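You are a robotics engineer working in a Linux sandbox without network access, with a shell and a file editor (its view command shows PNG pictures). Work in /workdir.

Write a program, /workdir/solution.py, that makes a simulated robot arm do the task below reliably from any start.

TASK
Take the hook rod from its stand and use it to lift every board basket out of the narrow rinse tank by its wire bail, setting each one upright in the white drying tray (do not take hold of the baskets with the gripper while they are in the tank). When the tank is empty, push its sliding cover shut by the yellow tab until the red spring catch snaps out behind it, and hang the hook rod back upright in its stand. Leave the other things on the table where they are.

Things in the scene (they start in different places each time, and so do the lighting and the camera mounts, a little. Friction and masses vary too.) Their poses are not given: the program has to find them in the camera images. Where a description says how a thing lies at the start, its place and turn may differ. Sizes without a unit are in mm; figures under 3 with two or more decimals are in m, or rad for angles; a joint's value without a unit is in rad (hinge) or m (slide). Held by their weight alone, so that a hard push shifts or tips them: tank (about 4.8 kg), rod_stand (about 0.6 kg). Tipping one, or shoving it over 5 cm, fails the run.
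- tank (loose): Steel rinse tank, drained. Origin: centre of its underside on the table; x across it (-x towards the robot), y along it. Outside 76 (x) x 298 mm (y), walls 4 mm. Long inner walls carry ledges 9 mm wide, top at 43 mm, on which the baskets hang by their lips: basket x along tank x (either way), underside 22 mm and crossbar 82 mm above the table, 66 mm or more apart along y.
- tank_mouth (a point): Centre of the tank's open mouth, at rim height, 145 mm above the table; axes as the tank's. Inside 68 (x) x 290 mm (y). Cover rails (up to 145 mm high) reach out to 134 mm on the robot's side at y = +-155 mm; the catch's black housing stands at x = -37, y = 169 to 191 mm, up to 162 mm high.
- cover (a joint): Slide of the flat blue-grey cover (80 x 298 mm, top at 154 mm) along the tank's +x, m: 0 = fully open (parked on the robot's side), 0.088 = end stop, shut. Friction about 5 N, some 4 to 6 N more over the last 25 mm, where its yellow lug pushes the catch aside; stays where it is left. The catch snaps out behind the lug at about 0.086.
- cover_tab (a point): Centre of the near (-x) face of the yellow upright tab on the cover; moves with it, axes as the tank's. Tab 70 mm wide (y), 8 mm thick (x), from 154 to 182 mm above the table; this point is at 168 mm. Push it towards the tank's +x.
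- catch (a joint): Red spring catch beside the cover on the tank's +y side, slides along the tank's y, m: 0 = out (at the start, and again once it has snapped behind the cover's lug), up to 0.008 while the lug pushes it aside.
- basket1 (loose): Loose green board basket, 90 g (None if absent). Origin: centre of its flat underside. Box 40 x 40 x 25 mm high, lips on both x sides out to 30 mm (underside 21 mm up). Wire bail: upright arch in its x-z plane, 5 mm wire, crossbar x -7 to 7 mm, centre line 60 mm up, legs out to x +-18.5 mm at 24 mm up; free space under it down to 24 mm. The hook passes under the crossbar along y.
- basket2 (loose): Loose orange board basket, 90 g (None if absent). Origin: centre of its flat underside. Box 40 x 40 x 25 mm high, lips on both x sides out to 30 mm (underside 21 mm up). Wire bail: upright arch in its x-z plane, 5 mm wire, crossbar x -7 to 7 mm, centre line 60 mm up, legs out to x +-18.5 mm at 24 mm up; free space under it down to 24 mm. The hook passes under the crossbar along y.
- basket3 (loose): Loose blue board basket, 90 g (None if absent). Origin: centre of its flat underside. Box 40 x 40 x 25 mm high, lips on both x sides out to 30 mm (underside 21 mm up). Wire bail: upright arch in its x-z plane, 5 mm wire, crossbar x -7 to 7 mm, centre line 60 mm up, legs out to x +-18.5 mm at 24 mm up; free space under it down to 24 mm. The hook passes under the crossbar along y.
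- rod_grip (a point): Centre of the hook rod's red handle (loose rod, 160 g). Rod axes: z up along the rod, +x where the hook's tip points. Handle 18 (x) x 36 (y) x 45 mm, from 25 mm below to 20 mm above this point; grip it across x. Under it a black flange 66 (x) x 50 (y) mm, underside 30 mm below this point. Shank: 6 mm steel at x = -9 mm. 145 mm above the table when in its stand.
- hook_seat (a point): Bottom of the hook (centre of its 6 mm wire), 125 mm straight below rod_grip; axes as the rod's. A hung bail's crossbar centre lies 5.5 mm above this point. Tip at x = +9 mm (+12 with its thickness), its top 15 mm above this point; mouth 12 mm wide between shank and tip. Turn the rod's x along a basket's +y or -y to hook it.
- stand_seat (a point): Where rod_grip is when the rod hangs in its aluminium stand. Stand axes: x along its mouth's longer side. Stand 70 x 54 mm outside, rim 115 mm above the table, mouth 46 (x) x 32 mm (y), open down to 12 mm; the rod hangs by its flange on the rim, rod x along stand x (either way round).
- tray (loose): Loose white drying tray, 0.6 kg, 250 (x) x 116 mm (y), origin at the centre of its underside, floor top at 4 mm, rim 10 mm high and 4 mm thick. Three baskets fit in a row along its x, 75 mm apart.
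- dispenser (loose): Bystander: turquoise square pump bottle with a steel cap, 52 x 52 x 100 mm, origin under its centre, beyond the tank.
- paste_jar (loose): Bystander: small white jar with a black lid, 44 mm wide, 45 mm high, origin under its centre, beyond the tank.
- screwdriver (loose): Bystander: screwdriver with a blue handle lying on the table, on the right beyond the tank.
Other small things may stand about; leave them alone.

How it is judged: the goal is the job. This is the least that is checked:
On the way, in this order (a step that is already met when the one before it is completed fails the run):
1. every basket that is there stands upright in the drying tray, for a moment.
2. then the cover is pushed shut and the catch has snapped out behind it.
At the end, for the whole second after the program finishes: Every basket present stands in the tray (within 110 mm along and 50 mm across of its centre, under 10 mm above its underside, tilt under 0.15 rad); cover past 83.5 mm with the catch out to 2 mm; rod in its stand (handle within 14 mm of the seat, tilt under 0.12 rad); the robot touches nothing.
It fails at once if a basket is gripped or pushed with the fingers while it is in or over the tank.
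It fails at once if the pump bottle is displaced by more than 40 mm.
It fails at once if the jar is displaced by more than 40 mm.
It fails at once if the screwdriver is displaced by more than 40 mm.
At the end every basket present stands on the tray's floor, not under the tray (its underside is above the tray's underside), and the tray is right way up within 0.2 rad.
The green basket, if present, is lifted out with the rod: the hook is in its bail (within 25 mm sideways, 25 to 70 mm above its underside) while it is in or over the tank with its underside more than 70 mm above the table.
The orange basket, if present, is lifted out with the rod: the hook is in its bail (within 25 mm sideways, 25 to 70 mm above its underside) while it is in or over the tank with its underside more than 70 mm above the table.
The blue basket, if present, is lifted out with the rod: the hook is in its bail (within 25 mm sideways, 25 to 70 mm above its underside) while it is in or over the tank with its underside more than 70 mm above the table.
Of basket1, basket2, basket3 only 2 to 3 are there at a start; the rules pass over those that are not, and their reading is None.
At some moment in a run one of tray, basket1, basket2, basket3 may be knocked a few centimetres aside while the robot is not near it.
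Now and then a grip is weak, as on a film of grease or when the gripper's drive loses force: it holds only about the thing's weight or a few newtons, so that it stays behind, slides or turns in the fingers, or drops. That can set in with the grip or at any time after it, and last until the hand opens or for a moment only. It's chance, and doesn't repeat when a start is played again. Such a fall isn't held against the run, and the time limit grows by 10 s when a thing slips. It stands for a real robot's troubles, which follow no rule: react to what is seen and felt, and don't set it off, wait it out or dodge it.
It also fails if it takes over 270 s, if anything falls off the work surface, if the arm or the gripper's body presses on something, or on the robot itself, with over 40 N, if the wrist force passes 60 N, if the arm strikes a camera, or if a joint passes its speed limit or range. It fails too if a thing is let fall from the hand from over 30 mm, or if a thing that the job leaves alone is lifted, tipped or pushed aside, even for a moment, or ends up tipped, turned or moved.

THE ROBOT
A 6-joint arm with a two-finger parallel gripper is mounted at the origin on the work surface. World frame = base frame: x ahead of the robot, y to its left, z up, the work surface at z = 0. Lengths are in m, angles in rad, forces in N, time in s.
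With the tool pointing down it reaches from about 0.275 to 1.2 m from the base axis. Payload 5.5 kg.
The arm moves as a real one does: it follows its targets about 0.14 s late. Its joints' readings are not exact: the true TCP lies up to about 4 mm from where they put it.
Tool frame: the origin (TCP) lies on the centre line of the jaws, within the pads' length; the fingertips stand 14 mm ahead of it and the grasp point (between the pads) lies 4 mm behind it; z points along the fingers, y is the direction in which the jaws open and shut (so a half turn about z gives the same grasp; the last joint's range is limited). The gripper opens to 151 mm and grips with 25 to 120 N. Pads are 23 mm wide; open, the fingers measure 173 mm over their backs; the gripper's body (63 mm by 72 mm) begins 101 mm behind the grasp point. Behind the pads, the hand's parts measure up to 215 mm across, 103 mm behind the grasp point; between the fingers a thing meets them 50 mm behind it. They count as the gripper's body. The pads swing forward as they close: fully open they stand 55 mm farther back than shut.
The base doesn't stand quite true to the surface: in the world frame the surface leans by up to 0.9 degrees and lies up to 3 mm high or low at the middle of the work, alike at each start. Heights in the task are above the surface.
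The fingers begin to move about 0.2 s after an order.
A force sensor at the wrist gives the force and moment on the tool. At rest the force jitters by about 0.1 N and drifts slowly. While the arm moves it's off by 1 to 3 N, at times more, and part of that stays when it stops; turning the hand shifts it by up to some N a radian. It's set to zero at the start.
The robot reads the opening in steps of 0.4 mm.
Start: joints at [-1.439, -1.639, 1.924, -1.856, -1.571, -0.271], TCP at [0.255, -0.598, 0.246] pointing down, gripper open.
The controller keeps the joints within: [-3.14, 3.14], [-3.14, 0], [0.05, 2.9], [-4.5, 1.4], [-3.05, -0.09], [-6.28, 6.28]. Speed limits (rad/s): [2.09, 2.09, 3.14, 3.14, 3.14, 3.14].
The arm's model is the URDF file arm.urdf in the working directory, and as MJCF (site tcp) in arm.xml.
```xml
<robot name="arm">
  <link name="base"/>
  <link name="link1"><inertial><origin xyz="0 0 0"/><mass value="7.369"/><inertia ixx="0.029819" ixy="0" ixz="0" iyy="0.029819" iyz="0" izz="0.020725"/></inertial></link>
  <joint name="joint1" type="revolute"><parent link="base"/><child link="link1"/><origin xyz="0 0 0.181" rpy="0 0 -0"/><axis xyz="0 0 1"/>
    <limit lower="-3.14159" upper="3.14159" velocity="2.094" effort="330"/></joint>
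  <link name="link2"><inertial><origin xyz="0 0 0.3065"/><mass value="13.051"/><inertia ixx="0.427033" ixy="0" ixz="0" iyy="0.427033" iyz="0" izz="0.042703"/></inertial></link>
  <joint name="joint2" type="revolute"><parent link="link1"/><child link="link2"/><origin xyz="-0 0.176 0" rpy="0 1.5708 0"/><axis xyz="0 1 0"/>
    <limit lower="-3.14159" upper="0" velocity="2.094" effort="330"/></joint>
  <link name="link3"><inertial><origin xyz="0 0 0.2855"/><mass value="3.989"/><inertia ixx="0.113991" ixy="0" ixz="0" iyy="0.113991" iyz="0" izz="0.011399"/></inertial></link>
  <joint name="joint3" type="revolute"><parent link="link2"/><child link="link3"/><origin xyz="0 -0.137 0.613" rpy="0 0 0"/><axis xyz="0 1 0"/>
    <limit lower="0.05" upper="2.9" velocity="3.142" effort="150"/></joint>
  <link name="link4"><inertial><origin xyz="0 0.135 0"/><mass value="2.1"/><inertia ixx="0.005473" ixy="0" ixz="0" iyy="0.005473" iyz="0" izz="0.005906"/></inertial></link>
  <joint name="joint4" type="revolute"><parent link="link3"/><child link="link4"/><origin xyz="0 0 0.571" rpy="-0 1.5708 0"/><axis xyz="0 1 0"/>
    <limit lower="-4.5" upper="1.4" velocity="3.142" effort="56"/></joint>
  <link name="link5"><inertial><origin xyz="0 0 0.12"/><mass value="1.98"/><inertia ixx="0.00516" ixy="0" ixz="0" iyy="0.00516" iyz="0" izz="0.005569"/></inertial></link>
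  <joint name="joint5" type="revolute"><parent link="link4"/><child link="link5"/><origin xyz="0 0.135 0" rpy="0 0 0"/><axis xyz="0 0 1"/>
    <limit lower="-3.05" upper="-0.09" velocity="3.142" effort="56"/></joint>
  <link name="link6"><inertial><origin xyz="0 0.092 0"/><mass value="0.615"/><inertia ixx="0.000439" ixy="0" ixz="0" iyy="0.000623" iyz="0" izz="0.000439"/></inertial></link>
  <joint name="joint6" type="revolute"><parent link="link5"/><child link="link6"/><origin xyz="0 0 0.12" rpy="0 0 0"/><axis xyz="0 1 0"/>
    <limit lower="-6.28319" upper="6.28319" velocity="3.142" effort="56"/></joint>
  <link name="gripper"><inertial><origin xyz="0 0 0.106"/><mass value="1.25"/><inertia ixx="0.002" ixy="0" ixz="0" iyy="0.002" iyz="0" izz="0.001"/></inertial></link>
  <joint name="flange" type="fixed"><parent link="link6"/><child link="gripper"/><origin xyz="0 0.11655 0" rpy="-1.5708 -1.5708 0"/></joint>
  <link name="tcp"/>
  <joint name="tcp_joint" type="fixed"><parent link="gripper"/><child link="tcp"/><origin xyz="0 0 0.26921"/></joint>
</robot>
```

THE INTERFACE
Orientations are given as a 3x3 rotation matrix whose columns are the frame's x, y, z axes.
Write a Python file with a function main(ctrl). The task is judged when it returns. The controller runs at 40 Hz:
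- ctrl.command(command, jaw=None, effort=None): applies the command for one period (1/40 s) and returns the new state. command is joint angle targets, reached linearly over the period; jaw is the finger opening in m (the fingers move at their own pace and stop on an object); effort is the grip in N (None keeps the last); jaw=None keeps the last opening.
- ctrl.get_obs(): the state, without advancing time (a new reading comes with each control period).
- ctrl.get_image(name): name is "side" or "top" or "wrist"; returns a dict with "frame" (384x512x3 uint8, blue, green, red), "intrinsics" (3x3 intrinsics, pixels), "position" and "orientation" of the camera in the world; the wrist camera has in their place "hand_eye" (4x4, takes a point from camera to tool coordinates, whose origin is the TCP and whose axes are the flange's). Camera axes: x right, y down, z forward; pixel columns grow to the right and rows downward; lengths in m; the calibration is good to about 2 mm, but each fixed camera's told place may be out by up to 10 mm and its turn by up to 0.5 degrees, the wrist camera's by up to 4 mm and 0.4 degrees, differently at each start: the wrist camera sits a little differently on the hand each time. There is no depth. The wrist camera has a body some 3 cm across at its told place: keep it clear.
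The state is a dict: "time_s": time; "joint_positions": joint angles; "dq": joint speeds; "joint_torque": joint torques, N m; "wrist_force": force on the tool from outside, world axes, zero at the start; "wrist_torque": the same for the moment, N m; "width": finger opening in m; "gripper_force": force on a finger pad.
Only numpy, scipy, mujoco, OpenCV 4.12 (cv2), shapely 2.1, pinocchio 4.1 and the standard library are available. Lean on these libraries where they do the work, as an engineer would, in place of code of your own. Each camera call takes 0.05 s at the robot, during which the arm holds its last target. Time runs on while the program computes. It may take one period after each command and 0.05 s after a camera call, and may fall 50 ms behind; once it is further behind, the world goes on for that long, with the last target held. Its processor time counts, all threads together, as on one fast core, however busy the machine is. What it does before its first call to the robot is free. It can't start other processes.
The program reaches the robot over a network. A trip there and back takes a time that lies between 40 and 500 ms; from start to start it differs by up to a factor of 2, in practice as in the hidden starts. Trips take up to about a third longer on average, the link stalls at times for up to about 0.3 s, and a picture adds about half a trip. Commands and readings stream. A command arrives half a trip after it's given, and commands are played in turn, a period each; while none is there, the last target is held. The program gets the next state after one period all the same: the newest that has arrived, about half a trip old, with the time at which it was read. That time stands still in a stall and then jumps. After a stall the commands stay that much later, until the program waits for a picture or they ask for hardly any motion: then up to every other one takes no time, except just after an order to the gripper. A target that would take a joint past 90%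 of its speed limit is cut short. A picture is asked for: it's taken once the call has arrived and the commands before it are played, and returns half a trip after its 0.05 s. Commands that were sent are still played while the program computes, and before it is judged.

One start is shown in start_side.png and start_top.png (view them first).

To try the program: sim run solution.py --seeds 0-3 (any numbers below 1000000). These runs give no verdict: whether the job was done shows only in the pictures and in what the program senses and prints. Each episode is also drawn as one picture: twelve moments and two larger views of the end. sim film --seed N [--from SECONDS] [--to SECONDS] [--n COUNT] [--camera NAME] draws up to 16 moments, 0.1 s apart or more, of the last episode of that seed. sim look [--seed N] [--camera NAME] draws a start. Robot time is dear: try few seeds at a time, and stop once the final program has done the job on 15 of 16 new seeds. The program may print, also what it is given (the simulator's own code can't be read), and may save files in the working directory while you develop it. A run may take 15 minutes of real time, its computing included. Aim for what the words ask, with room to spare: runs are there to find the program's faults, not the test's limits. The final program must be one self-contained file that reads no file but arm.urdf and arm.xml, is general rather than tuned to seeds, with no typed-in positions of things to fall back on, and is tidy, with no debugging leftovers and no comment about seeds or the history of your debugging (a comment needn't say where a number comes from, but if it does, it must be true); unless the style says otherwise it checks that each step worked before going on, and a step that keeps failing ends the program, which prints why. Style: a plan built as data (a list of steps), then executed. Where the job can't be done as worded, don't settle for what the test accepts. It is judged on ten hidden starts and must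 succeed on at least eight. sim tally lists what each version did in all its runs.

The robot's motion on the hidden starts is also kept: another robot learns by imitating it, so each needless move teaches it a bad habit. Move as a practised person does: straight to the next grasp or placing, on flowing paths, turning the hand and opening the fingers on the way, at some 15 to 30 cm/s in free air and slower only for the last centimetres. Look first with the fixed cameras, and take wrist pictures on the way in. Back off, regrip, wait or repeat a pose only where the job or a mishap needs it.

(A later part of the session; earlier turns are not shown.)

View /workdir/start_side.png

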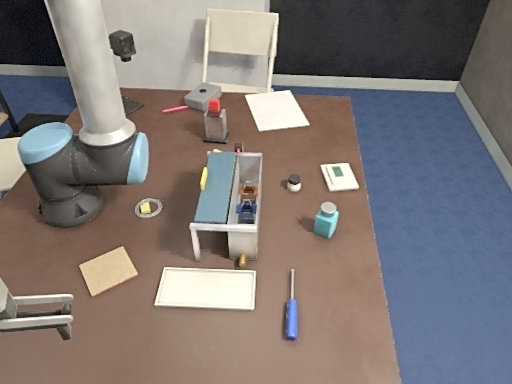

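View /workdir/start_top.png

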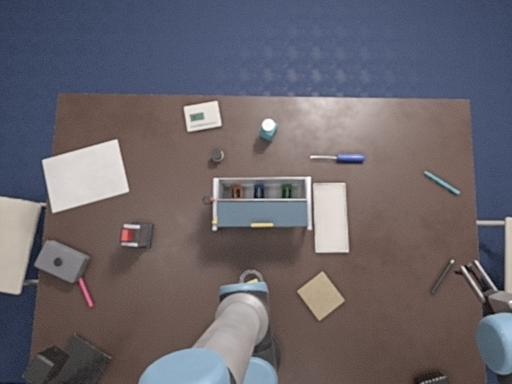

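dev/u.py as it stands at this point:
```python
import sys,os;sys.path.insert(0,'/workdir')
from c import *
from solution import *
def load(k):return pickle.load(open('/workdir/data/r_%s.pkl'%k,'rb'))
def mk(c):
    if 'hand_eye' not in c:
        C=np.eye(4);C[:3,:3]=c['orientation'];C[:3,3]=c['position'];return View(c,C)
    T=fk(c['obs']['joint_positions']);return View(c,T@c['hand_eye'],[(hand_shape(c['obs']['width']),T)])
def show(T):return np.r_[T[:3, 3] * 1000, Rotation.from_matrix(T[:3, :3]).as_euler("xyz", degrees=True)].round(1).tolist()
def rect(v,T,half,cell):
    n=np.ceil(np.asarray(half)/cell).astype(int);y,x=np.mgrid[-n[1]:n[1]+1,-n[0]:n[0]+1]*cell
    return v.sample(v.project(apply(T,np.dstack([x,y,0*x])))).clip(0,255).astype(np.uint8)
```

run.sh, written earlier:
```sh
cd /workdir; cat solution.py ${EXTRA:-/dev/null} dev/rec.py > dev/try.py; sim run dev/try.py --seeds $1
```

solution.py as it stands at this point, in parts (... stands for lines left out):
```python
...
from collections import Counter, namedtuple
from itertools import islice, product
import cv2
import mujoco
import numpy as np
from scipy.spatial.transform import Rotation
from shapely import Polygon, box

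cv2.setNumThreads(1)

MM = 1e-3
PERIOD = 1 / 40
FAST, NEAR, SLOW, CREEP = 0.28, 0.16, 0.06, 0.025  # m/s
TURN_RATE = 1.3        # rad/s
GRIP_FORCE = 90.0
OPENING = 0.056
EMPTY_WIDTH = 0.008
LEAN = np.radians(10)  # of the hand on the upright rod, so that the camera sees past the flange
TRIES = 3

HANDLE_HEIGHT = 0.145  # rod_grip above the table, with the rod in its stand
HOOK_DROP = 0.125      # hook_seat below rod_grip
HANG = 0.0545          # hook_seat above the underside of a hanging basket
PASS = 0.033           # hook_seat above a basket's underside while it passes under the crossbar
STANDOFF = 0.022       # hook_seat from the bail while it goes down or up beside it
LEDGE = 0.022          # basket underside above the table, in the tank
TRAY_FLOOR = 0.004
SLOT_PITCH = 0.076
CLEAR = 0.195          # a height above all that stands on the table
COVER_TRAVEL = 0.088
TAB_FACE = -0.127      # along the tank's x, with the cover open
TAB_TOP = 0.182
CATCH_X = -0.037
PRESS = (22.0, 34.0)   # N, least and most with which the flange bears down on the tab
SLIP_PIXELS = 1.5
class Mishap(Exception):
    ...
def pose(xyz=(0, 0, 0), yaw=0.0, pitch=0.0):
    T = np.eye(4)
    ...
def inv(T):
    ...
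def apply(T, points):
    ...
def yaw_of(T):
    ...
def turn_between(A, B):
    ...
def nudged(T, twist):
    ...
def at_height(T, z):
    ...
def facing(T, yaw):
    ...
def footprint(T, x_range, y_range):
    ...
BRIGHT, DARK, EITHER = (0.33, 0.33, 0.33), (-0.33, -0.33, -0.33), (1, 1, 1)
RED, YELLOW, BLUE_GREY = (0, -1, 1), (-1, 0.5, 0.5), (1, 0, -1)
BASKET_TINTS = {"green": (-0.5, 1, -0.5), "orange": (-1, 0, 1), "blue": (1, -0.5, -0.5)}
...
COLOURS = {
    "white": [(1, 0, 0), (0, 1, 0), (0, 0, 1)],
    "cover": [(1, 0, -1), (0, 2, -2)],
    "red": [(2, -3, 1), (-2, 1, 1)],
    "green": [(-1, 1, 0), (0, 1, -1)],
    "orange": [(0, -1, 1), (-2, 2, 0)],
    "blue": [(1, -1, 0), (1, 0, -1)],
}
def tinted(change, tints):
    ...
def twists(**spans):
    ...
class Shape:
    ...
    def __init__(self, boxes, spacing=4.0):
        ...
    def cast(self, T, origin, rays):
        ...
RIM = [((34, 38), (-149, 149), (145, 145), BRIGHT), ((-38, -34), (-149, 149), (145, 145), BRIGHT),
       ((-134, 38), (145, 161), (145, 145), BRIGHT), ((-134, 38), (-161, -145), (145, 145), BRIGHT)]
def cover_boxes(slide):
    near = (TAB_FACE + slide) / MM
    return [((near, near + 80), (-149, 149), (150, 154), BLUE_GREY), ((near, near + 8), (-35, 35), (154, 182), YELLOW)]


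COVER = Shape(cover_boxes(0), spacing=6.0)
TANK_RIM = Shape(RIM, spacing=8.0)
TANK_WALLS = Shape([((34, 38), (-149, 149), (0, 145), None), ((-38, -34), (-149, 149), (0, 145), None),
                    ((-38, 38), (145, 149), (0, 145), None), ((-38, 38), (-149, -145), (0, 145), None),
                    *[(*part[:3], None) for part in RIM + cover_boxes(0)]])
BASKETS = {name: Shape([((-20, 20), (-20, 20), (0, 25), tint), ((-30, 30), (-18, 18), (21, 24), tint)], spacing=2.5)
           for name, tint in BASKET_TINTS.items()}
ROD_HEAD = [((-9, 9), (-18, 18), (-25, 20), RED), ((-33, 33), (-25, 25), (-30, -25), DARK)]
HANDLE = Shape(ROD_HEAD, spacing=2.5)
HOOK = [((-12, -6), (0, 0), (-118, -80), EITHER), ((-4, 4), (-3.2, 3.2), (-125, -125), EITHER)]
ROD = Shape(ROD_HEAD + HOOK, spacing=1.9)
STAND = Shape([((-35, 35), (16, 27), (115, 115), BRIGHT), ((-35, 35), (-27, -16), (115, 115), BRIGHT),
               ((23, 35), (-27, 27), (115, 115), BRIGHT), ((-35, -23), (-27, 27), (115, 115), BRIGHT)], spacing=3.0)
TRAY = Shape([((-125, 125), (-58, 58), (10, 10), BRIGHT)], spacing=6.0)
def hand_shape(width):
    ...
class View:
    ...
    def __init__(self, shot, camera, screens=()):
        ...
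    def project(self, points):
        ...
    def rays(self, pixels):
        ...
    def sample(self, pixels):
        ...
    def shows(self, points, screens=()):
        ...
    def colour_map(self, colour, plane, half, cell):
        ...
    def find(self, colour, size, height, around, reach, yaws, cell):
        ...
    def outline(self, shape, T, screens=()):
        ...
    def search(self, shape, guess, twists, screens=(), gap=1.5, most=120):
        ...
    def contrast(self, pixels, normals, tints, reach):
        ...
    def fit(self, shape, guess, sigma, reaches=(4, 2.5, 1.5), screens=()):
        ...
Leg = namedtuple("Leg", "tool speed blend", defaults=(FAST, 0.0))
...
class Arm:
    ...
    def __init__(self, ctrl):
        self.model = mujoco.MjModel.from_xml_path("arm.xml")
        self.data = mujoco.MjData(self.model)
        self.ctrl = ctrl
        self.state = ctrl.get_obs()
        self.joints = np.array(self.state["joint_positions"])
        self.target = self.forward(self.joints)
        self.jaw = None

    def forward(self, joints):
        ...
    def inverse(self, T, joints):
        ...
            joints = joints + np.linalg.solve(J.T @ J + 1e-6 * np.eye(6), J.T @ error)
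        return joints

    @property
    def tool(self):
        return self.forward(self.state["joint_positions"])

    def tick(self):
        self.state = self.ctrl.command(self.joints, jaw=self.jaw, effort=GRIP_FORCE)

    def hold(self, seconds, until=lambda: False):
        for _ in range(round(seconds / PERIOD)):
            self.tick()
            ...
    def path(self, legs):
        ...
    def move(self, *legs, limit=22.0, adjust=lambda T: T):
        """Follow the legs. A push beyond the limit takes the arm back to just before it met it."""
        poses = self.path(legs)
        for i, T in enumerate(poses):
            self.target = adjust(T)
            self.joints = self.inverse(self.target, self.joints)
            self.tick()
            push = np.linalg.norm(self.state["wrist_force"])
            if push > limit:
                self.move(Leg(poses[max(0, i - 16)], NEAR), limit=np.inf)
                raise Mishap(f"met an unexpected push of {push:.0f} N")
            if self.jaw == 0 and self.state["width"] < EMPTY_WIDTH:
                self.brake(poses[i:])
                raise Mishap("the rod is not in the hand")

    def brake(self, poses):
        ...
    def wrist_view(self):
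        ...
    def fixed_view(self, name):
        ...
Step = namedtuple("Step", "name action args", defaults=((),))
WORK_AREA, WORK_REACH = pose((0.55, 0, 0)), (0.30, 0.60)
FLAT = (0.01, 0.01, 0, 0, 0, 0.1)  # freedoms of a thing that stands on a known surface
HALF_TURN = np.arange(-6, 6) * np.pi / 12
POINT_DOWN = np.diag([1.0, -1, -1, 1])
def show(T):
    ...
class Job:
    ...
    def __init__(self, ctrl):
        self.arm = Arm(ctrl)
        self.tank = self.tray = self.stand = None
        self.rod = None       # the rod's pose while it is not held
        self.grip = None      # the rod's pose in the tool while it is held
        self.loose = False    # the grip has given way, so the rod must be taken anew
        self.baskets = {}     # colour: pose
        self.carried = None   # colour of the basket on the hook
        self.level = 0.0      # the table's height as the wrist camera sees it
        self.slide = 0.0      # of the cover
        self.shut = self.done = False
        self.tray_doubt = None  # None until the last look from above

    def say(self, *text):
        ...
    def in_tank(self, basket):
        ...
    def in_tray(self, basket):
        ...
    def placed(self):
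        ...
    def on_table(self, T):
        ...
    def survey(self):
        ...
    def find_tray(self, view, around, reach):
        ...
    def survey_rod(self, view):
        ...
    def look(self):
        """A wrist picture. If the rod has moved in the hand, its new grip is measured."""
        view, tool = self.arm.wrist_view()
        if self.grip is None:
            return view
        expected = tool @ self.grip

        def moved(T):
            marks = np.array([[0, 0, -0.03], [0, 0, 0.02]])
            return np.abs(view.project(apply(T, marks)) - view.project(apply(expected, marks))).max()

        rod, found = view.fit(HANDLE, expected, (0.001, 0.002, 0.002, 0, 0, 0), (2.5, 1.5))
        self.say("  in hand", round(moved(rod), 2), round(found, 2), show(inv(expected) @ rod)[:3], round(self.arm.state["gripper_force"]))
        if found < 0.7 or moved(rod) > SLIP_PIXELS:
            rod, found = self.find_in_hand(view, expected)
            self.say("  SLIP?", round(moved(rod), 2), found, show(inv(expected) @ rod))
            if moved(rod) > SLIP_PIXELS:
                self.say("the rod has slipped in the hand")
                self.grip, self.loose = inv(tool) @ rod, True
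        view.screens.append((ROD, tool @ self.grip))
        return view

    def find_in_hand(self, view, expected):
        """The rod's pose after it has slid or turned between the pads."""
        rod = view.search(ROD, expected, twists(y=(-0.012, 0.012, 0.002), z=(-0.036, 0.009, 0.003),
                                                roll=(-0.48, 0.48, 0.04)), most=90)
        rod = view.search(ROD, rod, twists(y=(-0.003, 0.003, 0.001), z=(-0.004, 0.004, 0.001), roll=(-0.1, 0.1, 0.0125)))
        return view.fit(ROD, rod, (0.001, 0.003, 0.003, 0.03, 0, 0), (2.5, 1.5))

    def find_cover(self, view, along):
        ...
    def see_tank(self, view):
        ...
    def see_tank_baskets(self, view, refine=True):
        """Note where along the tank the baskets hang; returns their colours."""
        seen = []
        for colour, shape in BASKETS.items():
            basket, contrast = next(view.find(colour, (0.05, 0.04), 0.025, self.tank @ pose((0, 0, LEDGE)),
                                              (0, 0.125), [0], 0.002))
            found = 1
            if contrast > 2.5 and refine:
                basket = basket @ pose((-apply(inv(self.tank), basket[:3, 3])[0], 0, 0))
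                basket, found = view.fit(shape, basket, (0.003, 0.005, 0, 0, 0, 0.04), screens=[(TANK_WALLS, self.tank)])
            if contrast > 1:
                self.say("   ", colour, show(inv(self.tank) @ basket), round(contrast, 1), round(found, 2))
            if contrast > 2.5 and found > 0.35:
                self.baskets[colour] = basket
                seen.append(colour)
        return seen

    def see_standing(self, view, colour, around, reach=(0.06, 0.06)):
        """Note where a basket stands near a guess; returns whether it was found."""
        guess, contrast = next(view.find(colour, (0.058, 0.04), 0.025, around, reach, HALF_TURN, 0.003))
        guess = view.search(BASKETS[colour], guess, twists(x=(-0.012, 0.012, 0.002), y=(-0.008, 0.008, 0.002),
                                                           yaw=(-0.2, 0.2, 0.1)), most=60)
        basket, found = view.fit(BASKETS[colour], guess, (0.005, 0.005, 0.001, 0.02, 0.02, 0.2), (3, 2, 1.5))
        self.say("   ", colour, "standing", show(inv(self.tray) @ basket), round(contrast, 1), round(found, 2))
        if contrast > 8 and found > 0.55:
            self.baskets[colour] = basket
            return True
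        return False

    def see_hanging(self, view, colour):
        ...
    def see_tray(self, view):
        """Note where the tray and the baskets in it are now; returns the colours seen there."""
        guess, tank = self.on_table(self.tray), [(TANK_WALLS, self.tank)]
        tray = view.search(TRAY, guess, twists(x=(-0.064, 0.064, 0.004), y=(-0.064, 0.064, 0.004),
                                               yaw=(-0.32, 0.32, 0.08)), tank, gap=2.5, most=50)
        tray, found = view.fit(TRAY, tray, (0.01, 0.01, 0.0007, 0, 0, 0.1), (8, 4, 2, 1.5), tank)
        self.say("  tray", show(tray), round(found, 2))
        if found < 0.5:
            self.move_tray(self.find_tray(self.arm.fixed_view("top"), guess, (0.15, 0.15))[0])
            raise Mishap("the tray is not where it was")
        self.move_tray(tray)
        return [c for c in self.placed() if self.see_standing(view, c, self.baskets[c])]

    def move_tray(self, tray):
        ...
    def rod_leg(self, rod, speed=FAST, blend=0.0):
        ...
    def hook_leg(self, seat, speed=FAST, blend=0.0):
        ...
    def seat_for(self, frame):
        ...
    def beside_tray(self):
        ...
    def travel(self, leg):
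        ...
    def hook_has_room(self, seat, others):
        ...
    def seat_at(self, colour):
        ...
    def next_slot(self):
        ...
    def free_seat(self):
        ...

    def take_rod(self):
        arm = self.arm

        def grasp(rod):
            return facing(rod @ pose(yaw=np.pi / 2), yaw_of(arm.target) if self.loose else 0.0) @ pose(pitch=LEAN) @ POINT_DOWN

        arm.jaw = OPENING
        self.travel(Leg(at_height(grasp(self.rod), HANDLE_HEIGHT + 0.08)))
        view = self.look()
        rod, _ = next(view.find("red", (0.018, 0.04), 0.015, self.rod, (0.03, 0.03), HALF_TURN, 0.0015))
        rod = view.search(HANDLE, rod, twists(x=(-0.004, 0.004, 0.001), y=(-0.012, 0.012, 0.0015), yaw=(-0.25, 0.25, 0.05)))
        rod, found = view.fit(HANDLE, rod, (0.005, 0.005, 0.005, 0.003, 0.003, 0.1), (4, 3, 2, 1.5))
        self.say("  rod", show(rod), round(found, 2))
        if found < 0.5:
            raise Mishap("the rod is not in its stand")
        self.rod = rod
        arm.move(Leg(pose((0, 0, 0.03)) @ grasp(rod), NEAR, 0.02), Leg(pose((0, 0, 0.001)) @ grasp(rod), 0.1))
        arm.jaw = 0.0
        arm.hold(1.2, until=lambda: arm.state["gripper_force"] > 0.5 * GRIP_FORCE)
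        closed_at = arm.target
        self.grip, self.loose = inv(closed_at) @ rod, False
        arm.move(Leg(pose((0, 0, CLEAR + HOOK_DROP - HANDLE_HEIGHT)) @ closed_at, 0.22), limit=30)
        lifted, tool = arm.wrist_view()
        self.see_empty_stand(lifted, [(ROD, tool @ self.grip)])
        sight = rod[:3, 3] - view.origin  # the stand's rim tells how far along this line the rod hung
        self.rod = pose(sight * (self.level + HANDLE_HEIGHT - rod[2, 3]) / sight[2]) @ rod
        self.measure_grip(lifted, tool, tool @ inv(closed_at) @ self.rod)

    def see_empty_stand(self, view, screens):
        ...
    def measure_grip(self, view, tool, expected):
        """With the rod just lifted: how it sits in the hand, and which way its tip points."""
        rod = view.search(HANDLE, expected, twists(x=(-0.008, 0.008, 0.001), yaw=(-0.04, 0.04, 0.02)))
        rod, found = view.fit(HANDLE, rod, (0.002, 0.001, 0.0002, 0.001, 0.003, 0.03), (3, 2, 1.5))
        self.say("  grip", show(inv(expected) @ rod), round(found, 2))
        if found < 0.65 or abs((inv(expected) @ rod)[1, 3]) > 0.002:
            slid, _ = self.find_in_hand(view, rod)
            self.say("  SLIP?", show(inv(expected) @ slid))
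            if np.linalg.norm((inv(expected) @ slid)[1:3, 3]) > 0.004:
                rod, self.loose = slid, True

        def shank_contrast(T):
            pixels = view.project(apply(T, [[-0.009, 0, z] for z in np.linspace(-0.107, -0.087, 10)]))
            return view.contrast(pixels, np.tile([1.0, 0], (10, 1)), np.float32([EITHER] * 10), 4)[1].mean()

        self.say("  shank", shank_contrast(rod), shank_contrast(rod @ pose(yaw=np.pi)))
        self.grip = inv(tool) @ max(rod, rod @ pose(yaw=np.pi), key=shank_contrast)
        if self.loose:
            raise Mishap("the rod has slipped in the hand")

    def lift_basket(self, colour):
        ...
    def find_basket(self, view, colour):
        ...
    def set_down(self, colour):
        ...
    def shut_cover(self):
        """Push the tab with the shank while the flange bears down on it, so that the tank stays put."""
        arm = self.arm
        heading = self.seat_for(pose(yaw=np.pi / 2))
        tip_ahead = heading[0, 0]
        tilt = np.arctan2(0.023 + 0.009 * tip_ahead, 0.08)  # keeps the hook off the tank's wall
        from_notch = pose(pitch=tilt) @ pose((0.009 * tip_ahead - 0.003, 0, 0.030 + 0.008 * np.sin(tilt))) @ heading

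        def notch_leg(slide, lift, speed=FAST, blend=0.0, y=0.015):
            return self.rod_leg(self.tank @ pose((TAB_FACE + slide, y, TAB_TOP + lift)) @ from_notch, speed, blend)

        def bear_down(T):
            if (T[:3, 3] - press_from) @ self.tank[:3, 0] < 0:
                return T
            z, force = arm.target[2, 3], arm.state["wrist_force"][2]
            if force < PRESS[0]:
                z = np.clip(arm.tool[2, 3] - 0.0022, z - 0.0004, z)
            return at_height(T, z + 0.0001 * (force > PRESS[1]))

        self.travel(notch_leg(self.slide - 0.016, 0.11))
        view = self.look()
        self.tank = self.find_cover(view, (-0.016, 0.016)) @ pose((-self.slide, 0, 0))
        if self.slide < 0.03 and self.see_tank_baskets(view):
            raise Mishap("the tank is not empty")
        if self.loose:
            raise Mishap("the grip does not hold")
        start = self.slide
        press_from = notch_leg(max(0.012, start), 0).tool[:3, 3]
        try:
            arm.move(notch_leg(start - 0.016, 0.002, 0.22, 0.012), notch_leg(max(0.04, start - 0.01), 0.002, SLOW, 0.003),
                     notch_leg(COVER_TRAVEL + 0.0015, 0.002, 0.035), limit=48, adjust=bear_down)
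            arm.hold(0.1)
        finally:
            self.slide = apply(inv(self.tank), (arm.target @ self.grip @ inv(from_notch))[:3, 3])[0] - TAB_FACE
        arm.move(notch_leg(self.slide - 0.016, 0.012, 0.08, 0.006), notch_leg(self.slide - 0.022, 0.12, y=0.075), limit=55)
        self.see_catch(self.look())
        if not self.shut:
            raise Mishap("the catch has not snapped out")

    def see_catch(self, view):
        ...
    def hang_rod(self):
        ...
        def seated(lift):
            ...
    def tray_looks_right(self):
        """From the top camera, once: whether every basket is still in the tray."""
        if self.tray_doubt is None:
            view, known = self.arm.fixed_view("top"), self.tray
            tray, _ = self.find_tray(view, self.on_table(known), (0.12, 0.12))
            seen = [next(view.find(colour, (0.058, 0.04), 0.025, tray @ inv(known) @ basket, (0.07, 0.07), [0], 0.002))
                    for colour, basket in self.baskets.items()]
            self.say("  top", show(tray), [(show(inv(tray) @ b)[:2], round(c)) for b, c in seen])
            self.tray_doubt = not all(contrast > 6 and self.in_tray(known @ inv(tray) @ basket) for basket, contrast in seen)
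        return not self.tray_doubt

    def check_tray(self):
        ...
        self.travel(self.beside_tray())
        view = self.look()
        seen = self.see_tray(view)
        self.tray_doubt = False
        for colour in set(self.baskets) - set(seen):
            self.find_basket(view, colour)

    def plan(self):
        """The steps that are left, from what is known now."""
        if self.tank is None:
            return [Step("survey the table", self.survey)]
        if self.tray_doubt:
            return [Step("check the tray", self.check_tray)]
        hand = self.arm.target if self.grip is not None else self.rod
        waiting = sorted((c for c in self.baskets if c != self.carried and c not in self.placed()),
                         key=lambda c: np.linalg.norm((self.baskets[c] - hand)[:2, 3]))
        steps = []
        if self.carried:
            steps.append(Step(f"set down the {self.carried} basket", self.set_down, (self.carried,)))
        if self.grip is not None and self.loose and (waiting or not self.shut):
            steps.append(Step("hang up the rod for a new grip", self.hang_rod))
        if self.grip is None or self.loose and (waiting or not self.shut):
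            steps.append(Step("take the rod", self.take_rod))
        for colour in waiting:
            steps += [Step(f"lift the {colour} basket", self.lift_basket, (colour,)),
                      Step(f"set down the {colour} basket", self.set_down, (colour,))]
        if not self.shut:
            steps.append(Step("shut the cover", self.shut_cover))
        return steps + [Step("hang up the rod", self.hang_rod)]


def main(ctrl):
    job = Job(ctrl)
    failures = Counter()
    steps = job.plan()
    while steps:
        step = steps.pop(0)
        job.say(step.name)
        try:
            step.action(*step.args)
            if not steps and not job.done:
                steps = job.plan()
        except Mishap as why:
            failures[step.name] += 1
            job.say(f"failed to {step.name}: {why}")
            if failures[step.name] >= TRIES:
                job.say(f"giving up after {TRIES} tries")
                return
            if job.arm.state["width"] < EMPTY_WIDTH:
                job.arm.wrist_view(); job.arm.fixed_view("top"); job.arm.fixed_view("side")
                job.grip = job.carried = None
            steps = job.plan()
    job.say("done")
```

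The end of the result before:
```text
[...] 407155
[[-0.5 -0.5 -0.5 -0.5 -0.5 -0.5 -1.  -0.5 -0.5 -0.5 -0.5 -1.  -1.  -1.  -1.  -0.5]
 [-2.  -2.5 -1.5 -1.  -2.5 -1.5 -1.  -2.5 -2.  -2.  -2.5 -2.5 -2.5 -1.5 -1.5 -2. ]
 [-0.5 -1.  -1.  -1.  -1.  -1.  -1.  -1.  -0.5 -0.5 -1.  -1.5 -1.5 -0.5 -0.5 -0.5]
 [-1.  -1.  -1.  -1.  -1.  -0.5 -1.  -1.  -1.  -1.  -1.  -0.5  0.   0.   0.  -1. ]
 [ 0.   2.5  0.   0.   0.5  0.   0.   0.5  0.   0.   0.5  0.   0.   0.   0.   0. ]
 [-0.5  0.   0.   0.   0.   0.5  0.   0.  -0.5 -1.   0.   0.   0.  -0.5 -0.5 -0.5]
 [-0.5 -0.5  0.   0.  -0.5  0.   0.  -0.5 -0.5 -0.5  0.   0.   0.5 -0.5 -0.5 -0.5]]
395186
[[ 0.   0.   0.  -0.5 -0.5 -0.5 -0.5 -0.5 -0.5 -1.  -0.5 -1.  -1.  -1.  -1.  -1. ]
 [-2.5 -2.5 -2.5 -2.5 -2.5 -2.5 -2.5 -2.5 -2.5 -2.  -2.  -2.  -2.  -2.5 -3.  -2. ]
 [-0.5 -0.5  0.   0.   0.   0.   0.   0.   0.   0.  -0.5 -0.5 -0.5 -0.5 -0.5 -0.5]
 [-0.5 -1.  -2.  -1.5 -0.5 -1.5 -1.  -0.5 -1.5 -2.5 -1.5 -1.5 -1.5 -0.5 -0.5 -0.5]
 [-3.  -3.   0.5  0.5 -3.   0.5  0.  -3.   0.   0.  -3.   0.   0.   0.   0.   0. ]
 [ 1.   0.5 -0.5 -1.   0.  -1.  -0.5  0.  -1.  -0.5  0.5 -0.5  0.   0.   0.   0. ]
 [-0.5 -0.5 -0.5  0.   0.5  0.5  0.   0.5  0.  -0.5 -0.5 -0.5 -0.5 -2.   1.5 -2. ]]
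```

```bash
cd /workdir; python - <<'E'
s=open('solution.py').read()
def rep(a,b):
    global s
    assert s.count(a)>=1,a
    s=s.replace(a,b)
def between(a,b,new):
    global s
    i=s.index(a);j=s.index(b,i);s=s[:i]+new+s[j:]
rep("ROD_HEAD = [((-9, 9), (-18, 18), (-25, 20), RED), ((-33, 33), (-25, 25), (-30, -25), DARK)]",
"# The handle's outline looks a little smaller than its stated size.\nROD_HEAD = [((-8.6, 8.6), (-17.3, 17.3), (-25, 18.7), RED), ((-32.8, 32.8), (-25, 25), (-30, -25), DARK)]")
rep("GRIP_FORCE = 90.0","LIGHT_GRIP, FIRM_GRIP = 35.0, 90.0  # N; a lightly held rod gives way if it is jammed")
rep("effort=GRIP_FORCE","effort=self.effort")
rep("        self.jaw = None\n","        self.jaw, self.effort = None, LIGHT_GRIP\n        self.guard_grip = False\n")
rep("0.5 * GRIP_FORCE","0.7 * LIGHT_GRIP")
rep('''            if self.jaw == 0 and self.state["width"] < EMPTY_WIDTH:
                self.brake(poses[i:])
                raise Mishap("the rod is not in the hand")
''','''            if self.jaw == 0 and (self.empty or self.guard_grip and self.weak):
                self.brake(poses[i:])
                raise Mishap("the grip has given way")
''')
rep('''    def tick(self):''','''    @property
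    def empty(self):
        return self.state["width"] < EMPTY_WIDTH

    @property
    def weak(self):
        return self.state["gripper_force"] < 0.6 * LIGHT_GRIP

    def tick(self):''')
between("        expected = tool @ self.grip\n\n        def moved","    def find_in_hand",'''        if self.arm.empty:
            raise Mishap("the rod is not in the hand")
        profile = self.handle_profile(view, tool)
        match = cv2.matchTemplate(profile, self.profile[14:-14], cv2.TM_CCOEFF_NORMED)
        shift = (np.argmax(match) - 14) / 2
        self.say("  in hand", shift, round(float(match.max()), 2), round(self.arm.state["gripper_force"]))
        if abs(shift) >= SLIP_PIXELS or match.max() < 0.3:
            rod, found = self.find_in_hand(view, tool @ self.grip)
            self.say("  SLIP", found, show(inv(tool @ self.grip) @ rod))
            self.say("the rod has slipped in the hand")
            self.grip, self.loose = inv(tool) @ rod, True
            self.profile = self.handle_profile(view, tool)
        self.loose |= self.arm.weak
        view.screens.append((ROD, tool @ self.grip))
        return view

    def handle_profile(self, view, tool):
        """Edge strength down a strip of the picture along the handle, in half pixels."""
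        column, row = view.project((tool @ self.grip)[:3, 3])
        strip = view.sample(np.dstack(np.meshgrid(column + np.arange(-5, 6), row + np.arange(-55, 60, 0.5)))).mean(axis=1)
        return np.tanh(np.abs(strip[4:] - strip[:-4]).mean(axis=1, keepdims=True) / 20)

''')
rep('''key=shank_contrast)
''','''key=shank_contrast)
        self.profile = self.handle_profile(view, tool)
''')
rep("        self.loose = False ","        self.profile = None   # how the handle looked when that pose was measured\n        self.loose = False ")
rep('''        if found < 0.65 or abs((inv(expected) @ rod)[1, 3]) > 0.002:''','''        if found < 0.55 or abs((inv(expected) @ rod)[1, 3]) > 0.002:''')
rep("x=(-0.064, 0.064, 0.004), y=(-0.064, 0.064, 0.004)","x=(-0.09, 0.09, 0.005), y=(-0.09, 0.09, 0.005)")
rep("reach=(0.06, 0.06)","reach=(0.085, 0.07)")
rep("(0.07, 0.07), [0], 0.002","(0.085, 0.07), [0], 0.002")
rep('''        closed_at = arm.target
''','''        if arm.weak or arm.empty:
            raise Mishap("the fingers have no hold on the rod")
        closed_at, arm.guard_grip = arm.target, True
''')
rep("        arm.jaw = OPENING\n        self.travel","        arm.jaw, arm.effort = OPENING, LIGHT_GRIP\n        self.travel")
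rep("press_from = notch_leg(max(0.012, start), 0)","arm.effort = FIRM_GRIP\n        press_from = notch_leg(start + 0.002, 0)")
rep('''        self.see_catch(self.look())
''','''        arm.effort = LIGHT_GRIP
        self.see_catch(self.look())
''')
rep('''            arm.hold(0.1)
        finally:''','''            arm.hold(0.1)
            self.say("  notch", apply(inv(self.tank), (arm.tool @ self.grip @ inv(from_notch))[:3, 3]), arm.state["wrist_force"])
        finally:''')
rep('''            if job.arm.state["width"] < EMPTY_WIDTH:
                job.arm.wrist_view(); job.arm.fixed_view("top"); job.arm.fixed_view("side")
                job.grip = job.carried = None
            steps = job.plan()
''','''            job.take_stock()
            steps = job.plan()
''')
rep('''    def plan(self):''','''    def take_stock(self):
        """After a mishap: is the rod still in the hand, and how?"""
        if self.grip is None:
            return
        self.arm.hold(0.4 * self.arm.weak, until=lambda: self.arm.empty)
        try:
            self.look()
        except Mishap:
            self.arm.fixed_view("top"); self.arm.fixed_view("side")
            self.grip = self.carried = None
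        self.arm.guard_grip = not self.arm.weak

    def plan(self):''')
rep('''        if self.tray_doubt:''','''        if self.tray_doubt and self.grip is not None:''')
rep('''            if contrast > 1:
                self.say("   ", colour''','''            if contrast > 2.5:
                self.say("   ", colour''')
open('solution.py','w').write(s)
E
cd dev; cat > push2.py <<'E'
import sys
from u import *
for k in sys.argv[1:]:
  p,l,_=load(k);F=np.array([o['wrist_force'] for q,j,o in l]);P=np.array([fk(o['joint_positions'])[:3,3] for q,j,o in l])
  i=np.flatnonzero(F[:,2]>15);i=i[i>len(l)*.6]
  if not len(i):print(k,'none');continue
  e=i[0]+np.argmax(P[i[0]:i[0]+120,0]);a=e-130+np.argmax(F[e-130:e,0]<-3.5);d=(P[a:e+1,0]-P[e,0])*1000
  print(k,'  '.join('%d:%.0f/%.0f'%(x,-F[a+np.argmax(d>=x),0],F[a+np.argmax(d>=x),2]) for x in (-80,-60,-45,-35,-28,-24,-20,-15,-10,-6,-4,-3,-2,-1,0)),'onset',round(d[0],1))
E
python push2.py 411190 412597 441498 429016 417553 407155 395186; cat > brief.sh <<'E'
grep -vE "in hand -?0\.[05] (0\.[456789]|1)|survey the|0.0 s      |standing.* (0\.[89][0-9]*|1.0)$|drawn|  printed|(cover|tank|tray|stand|green|blue|orange|hanging) \[.* (0\.[89][0-9]*|1.0)( -?[0-9.]+)?$|s  (lift the|set down|shut the|hang up the rod$)"
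E
cd ..; bash dev/run.sh 8-13 > log2.txt; bash dev/brief.sh < log2.txt
```

```text
411190 -80:6/2  -60:5/22  -45:5/29  -35:5/27  -28:5/25  -24:8/25  -20:9/25  -15:10/24  -10:6/22  -6:5/23  -4:5/27  -3:5/28  -2:5/29  -1:5/29  0:14/32 onset -85.7
412597 -80:5/3  -60:4/1  -45:5/2  -35:9/10  -28:9/23  -24:7/25  -20:3/27  -15:4/28  -10:17/33  -6:14/30  -4:15/30  -3:14/30  -2:14/30  -1:13/29  0:13/26 onset -85.9
441498 -80:5/3  -60:5/2  -45:5/2  -35:5/22  -28:8/29  -24:9/29  -20:10/29  -15:8/27  -10:4/25  -6:5/25  -4:5/24  -3:4/24  -2:14/26  -1:17/29  0:14/24 onset -86.0
429016 -80:5/-0  -60:4/9  -45:4/28  -35:3/27  -28:3/26  -24:7/26  -20:9/26  -15:9/25  -10:5/23  -6:1/20  -4:4/21  -3:3/22  -2:4/25  -1:3/26  0:4/28 onset -78.9
417553 -80:5/2  -60:5/12  -45:4/29  -35:4/27  -28:4/27  -24:8/26  -20:9/26  -15:10/25  -10:5/24  -6:4/22  -4:4/22  -3:4/23  -2:4/26  -1:3/27  0:9/31 onset -86.6
407155 -80:6/3  -60:5/22  -45:5/28  -35:5/26  -28:6/25  -24:9/26  -20:11/26  -15:12/25  -10:7/23  -6:4/22  -4:5/21  -3:5/23  -2:5/25  -1:4/27  0:7/29 onset -83.9
395186 -80:6/2  -60:5/10  -45:5/31  -35:5/30  -28:5/28  -24:9/28  -20:9/28  -15:9/27  -10:7/25  -6:5/23  -4:4/22  -3:5/23  -2:5/23  -1:4/23  0:4/22 onset -85.6
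seed 8: ran (19.83 s, 0.34 s of it while the program computed)
  peaks (forces smoothed over 0.04 s; joint_speed as a share of its limit): {'wrist_N': 5.95, 'joint_speed': 0.39}
       0.0 s  take the rod
       1.9 s    rod [445.3, -429.5, 145.9, -0.0, 0.0, 60.5] 0.92
       5.0 s    grip [-0.8, 0.2, 0.0, -0.0, -0.0, 0.0] 0.96
       5.0 s    shank 6.0523896 31.844004
       8.0 s    in hand -1.0 0.45 36
       8.0 s    cover [600.9, 73.7, 2.1, -0.0, 0.0, 5.3] 0.69
      13.1 s    tray [592.5, 45.4, 1.4, 0.0, 0.0, -85.2] 0.0
      13.1 s  failed to set down the blue basket: the tray is not where it was
      16.5 s    tray [497.6, -10.5, 1.4, 0.0, -0.0, 70.4] 0.3
      16.5 s  failed to set down the blue basket: the tray is not where it was
      18.2 s    tray [576.2, 73.0, 1.4, 0.0, 0.0, 95.2] 0.0
      18.2 s  failed to set down the blue basket: the tray is not where it was
      18.2 s  giving up after 3 tries
    saved 413696
seed 9: ran (52.41 s, 0.76 s of it while the program computed)
  peaks (forces smoothed over 0.04 s; joint_speed as a share of its limit): {'wrist_N': 29.79, 'joint_speed': 0.52}
       0.0 s  take the rod
       2.4 s    rod [438.6, -274.2, 148.7, -0.0, 0.1, 85.6] 0.94
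       5.2 s    grip [-3.9, 0.7, -0.0, 0.0, -0.0, 0.4] 0.91
       5.2 s    shank 3.9349954 13.218823
       7.0 s      blue [-0.0, 96.2, 22.0, 0.0, -0.0, 0.2] 6.9 0.74
      18.5 s      green [0.4, 12.4, 22.0, 0.0, 0.0, 0.3] 8.6 0.74
      18.5 s      blue [0.7, 95.5, 22.0, 0.0, 0.0, 0.3] 6.2 0.73
      29.5 s      blue [0.6, 94.9, 22.0, 0.0, 0.0, -0.2] 6.0 0.61
      38.5 s      blue standing [-93.4, 17.5, 4.0, 0.1, 0.1, -67.1] 11.3 0.29
      38.5 s      blue hanging [-8.0, 6.3, -179.5, 0.0, 0.0, 96.0] 0.0
      38.5 s      blue standing [-100.8, 24.5, -0.3, 0.1, -0.1, -82.2] 11.4 0.41
      38.5 s  failed to set down the blue basket: the blue basket does not stand where it was put
      44.5 s    notch [-0.03829753  0.01449309  0.18028797] [-5.02062319  2.71808635 28.98577506]
      46.0 s    catch [632.8, -62.5, 3.1, -0.0, -0.0, 4.7] 0.087 0.155 94.53125
      47.9 s    top [535.5, 384.0, 4.6, 0.0, -0.0, -10.6] [([-2.9, -2.8], 22), ([69.2, 2.4], 21), ([-98.0, 16.0], 18)]
      51.0 s    hung [1.2, -0.5, 1.4, 0.3, 0.0, 0.4] 0.87
      51.0 s  done
    saved 430809
seed 10: ran (41.36 s, 0.39 s of it while the program computed)
  peaks (forces smoothed over 0.04 s; joint_speed as a share of its limit): {'wrist_N': 28.94, 'joint_speed': 0.32}
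       0.0 s  take the rod
       4.3 s    rod [501.6, 286.8, 153.0, -0.0, 0.0, 85.4] 0.86
       7.4 s    grip [1.0, -0.2, -0.0, -0.0, -0.1, -0.8] 0.99
       7.4 s    shank 8.811552 42.88506
       9.4 s    tank [638.6, -100.5, 4.1, 0.0, -0.0, -5.5] 0.65 16.1
       9.4 s      green [4.6, -92.8, 22.0, -0.0, 0.0, 0.1] 11.4 0.29
      19.7 s    cover [652.1, -106.6, 2.6, -0.0, -0.0, -6.2] 0.6
      33.2 s    notch [-0.04165209  0.01467337  0.17950202] [-2.15334946  1.10899696 20.65822721]
      34.8 s    catch [640.4, -107.2, 3.1, -0.0, -0.0, -6.0] 0.0865 0.1545 101.65625
      36.8 s    top [560.0, -385.2, 4.2, -0.0, -0.0, -3.7] [([-37.8, 5.1], 19), ([38.0, 6.8], 23)]
      40.0 s    hung [1.1, -0.4, -0.8, 1.3, 0.3, 2.1] 0.95
      40.0 s  done
    saved 410231
seed 11: ran (52.99 s, 0.62 s of it while the program computed)
  peaks (forces smoothed over 0.04 s; joint_speed as a share of its limit): {'wrist_N': 33.59, 'joint_speed': 0.54}
       0.0 s  take the rod
       1.8 s    rod [368.5, -426.0, 149.5, -0.0, 0.0, 66.9] 0.94
       4.8 s    grip [-3.7, 0.3, 0.0, -0.0, 0.0, 0.2] 0.88
       4.8 s    shank 4.444851 28.721151
       7.2 s      green [-0.4, 84.2, 22.0, 0.0, -0.0, 0.3] 8.3 0.7
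      18.6 s    cover [561.8, 42.2, 1.5, -0.0, 0.0, -7.6] 0.71
      29.5 s    cover [562.3, 40.7, 1.6, -0.0, 0.0, -8.2] 0.75
      43.8 s    notch [-0.03925234  0.01466495  0.17982932] [-4.64090977 -1.16528598 24.26103862]
      45.5 s    catch [566.7, 43.6, 0.8, -0.0, 0.0, -8.0] 0.0875 0.155 90.90625
      48.4 s    top [393.4, 429.0, 1.1, 0.0, 0.0, -0.2] [([-79.0, -3.4], 21), ([100.1, 2.4], 16), ([-2.1, -3.2], 20)]
      51.6 s    hung [0.8, 0.0, 1.0, 0.6, -0.2, 0.3] 0.91
      51.6 s  done
    saved 422955
seed 12: ran (50.32 s, 0.55 s of it while the program computed)
  peaks (forces smoothed over 0.04 s; joint_speed as a share of its limit): {'wrist_N': 31.1, 'joint_speed': 0.34}
       0.0 s  take the rod
       4.3 s    rod [467.0, 287.5, 150.1, 0.0, 0.1, -85.6] 0.86
       7.1 s    grip [1.5, 0.1, -0.0, -0.0, 0.1, 0.2] 0.88
       7.1 s    shank 22.654486 7.5372114
       8.5 s      green [-0.5, -95.2, 22.0, 0.0, 0.0, 0.1] 9.4 0.47
      13.6 s      orange hanging [4.4, -1.6, -178.8, 1.0, 1.7, 90.3] 0.68
      17.4 s    in hand 0.5 0.33 35
      19.1 s    cover [600.1, 35.9, 5.8, 0.0, -0.0, -5.3] 0.79
      19.1 s      green [1.9, -93.9, 22.0, -0.0, 0.0, 0.1] 9.0 0.68
      27.6 s    in hand 0.5 0.36 35
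      29.0 s      green [2.0, -94.0, 22.0, 0.0, 0.0, -0.4] 10.8 0.79
      39.5 s    in hand 1.0 0.67 35
      42.7 s    notch [-0.03921005  0.01502461  0.17983412] [-3.74019314  2.64033519 23.59119486]
      44.2 s    in hand 1.0 0.49 95
      44.2 s    catch [589.6, 39.6, 6.4, -0.0, -0.0, -5.7] 0.0865 0.155 99.0
      45.7 s    top [530.9, -232.1, 8.4, -0.0, -0.0, 0.9] [([-80.9, 3.9], 21), ([72.3, 6.6], 26), ([-2.2, 5.8], 24)]
      48.9 s    hung [0.5, -0.9, -1.3, 0.7, 0.5, 0.4] 0.86
      48.9 s  done
    saved 419557
seed 13: ran (53.81 s, 0.56 s of it while the program computed)
  peaks (forces smoothed over 0.04 s; joint_speed as a share of its limit): {'wrist_N': 31.76, 'joint_speed': 0.33}
       0.0 s  tank [558.6, 31.9, 0.0, 0.0, 0.0, -4.5] 0.83 0.006000000000000005 tray [382.3, -299.8, 0.0, -0.0, 0.0, 7.0] 1.0 rod [514.8, 415.8, 145.0, -0.0, 0.0, -85.4] 0.5450643776824035
       0.0 s  take the rod
       4.8 s    rod [508.8, 400.4, 149.8, 0.0, 0.0, -87.4] 0.88
       7.7 s    grip [4.2, -0.2, -0.0, -0.0, 0.0, 0.2] 0.94
       7.7 s    shank 15.101729 2.516615
      14.8 s      orange hanging [9.6, -4.9, -178.6, -0.2, 2.1, 88.7] 0.62
      42.6 s    in hand 1.0 0.65 35
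      45.9 s    notch [-0.03896681  0.01477123  0.17891528] [-3.00241769  0.3553743  23.50403271]
      47.4 s    catch [555.9, 28.2, 4.7, -0.0, -0.0, -4.2] 0.087 0.155 110.24219
      49.3 s    top [388.2, -263.4, 6.4, -0.0, 0.0, 7.5] [([-0.4, -2.7], 14), ([73.6, -3.5], 21), ([-77.5, -1.5], 18)]
      52.5 s    hung [1.8, 1.0, 2.0, 1.5, 0.6, 0.5] 0.98
      52.5 s  done
    saved 437754
6 run
```

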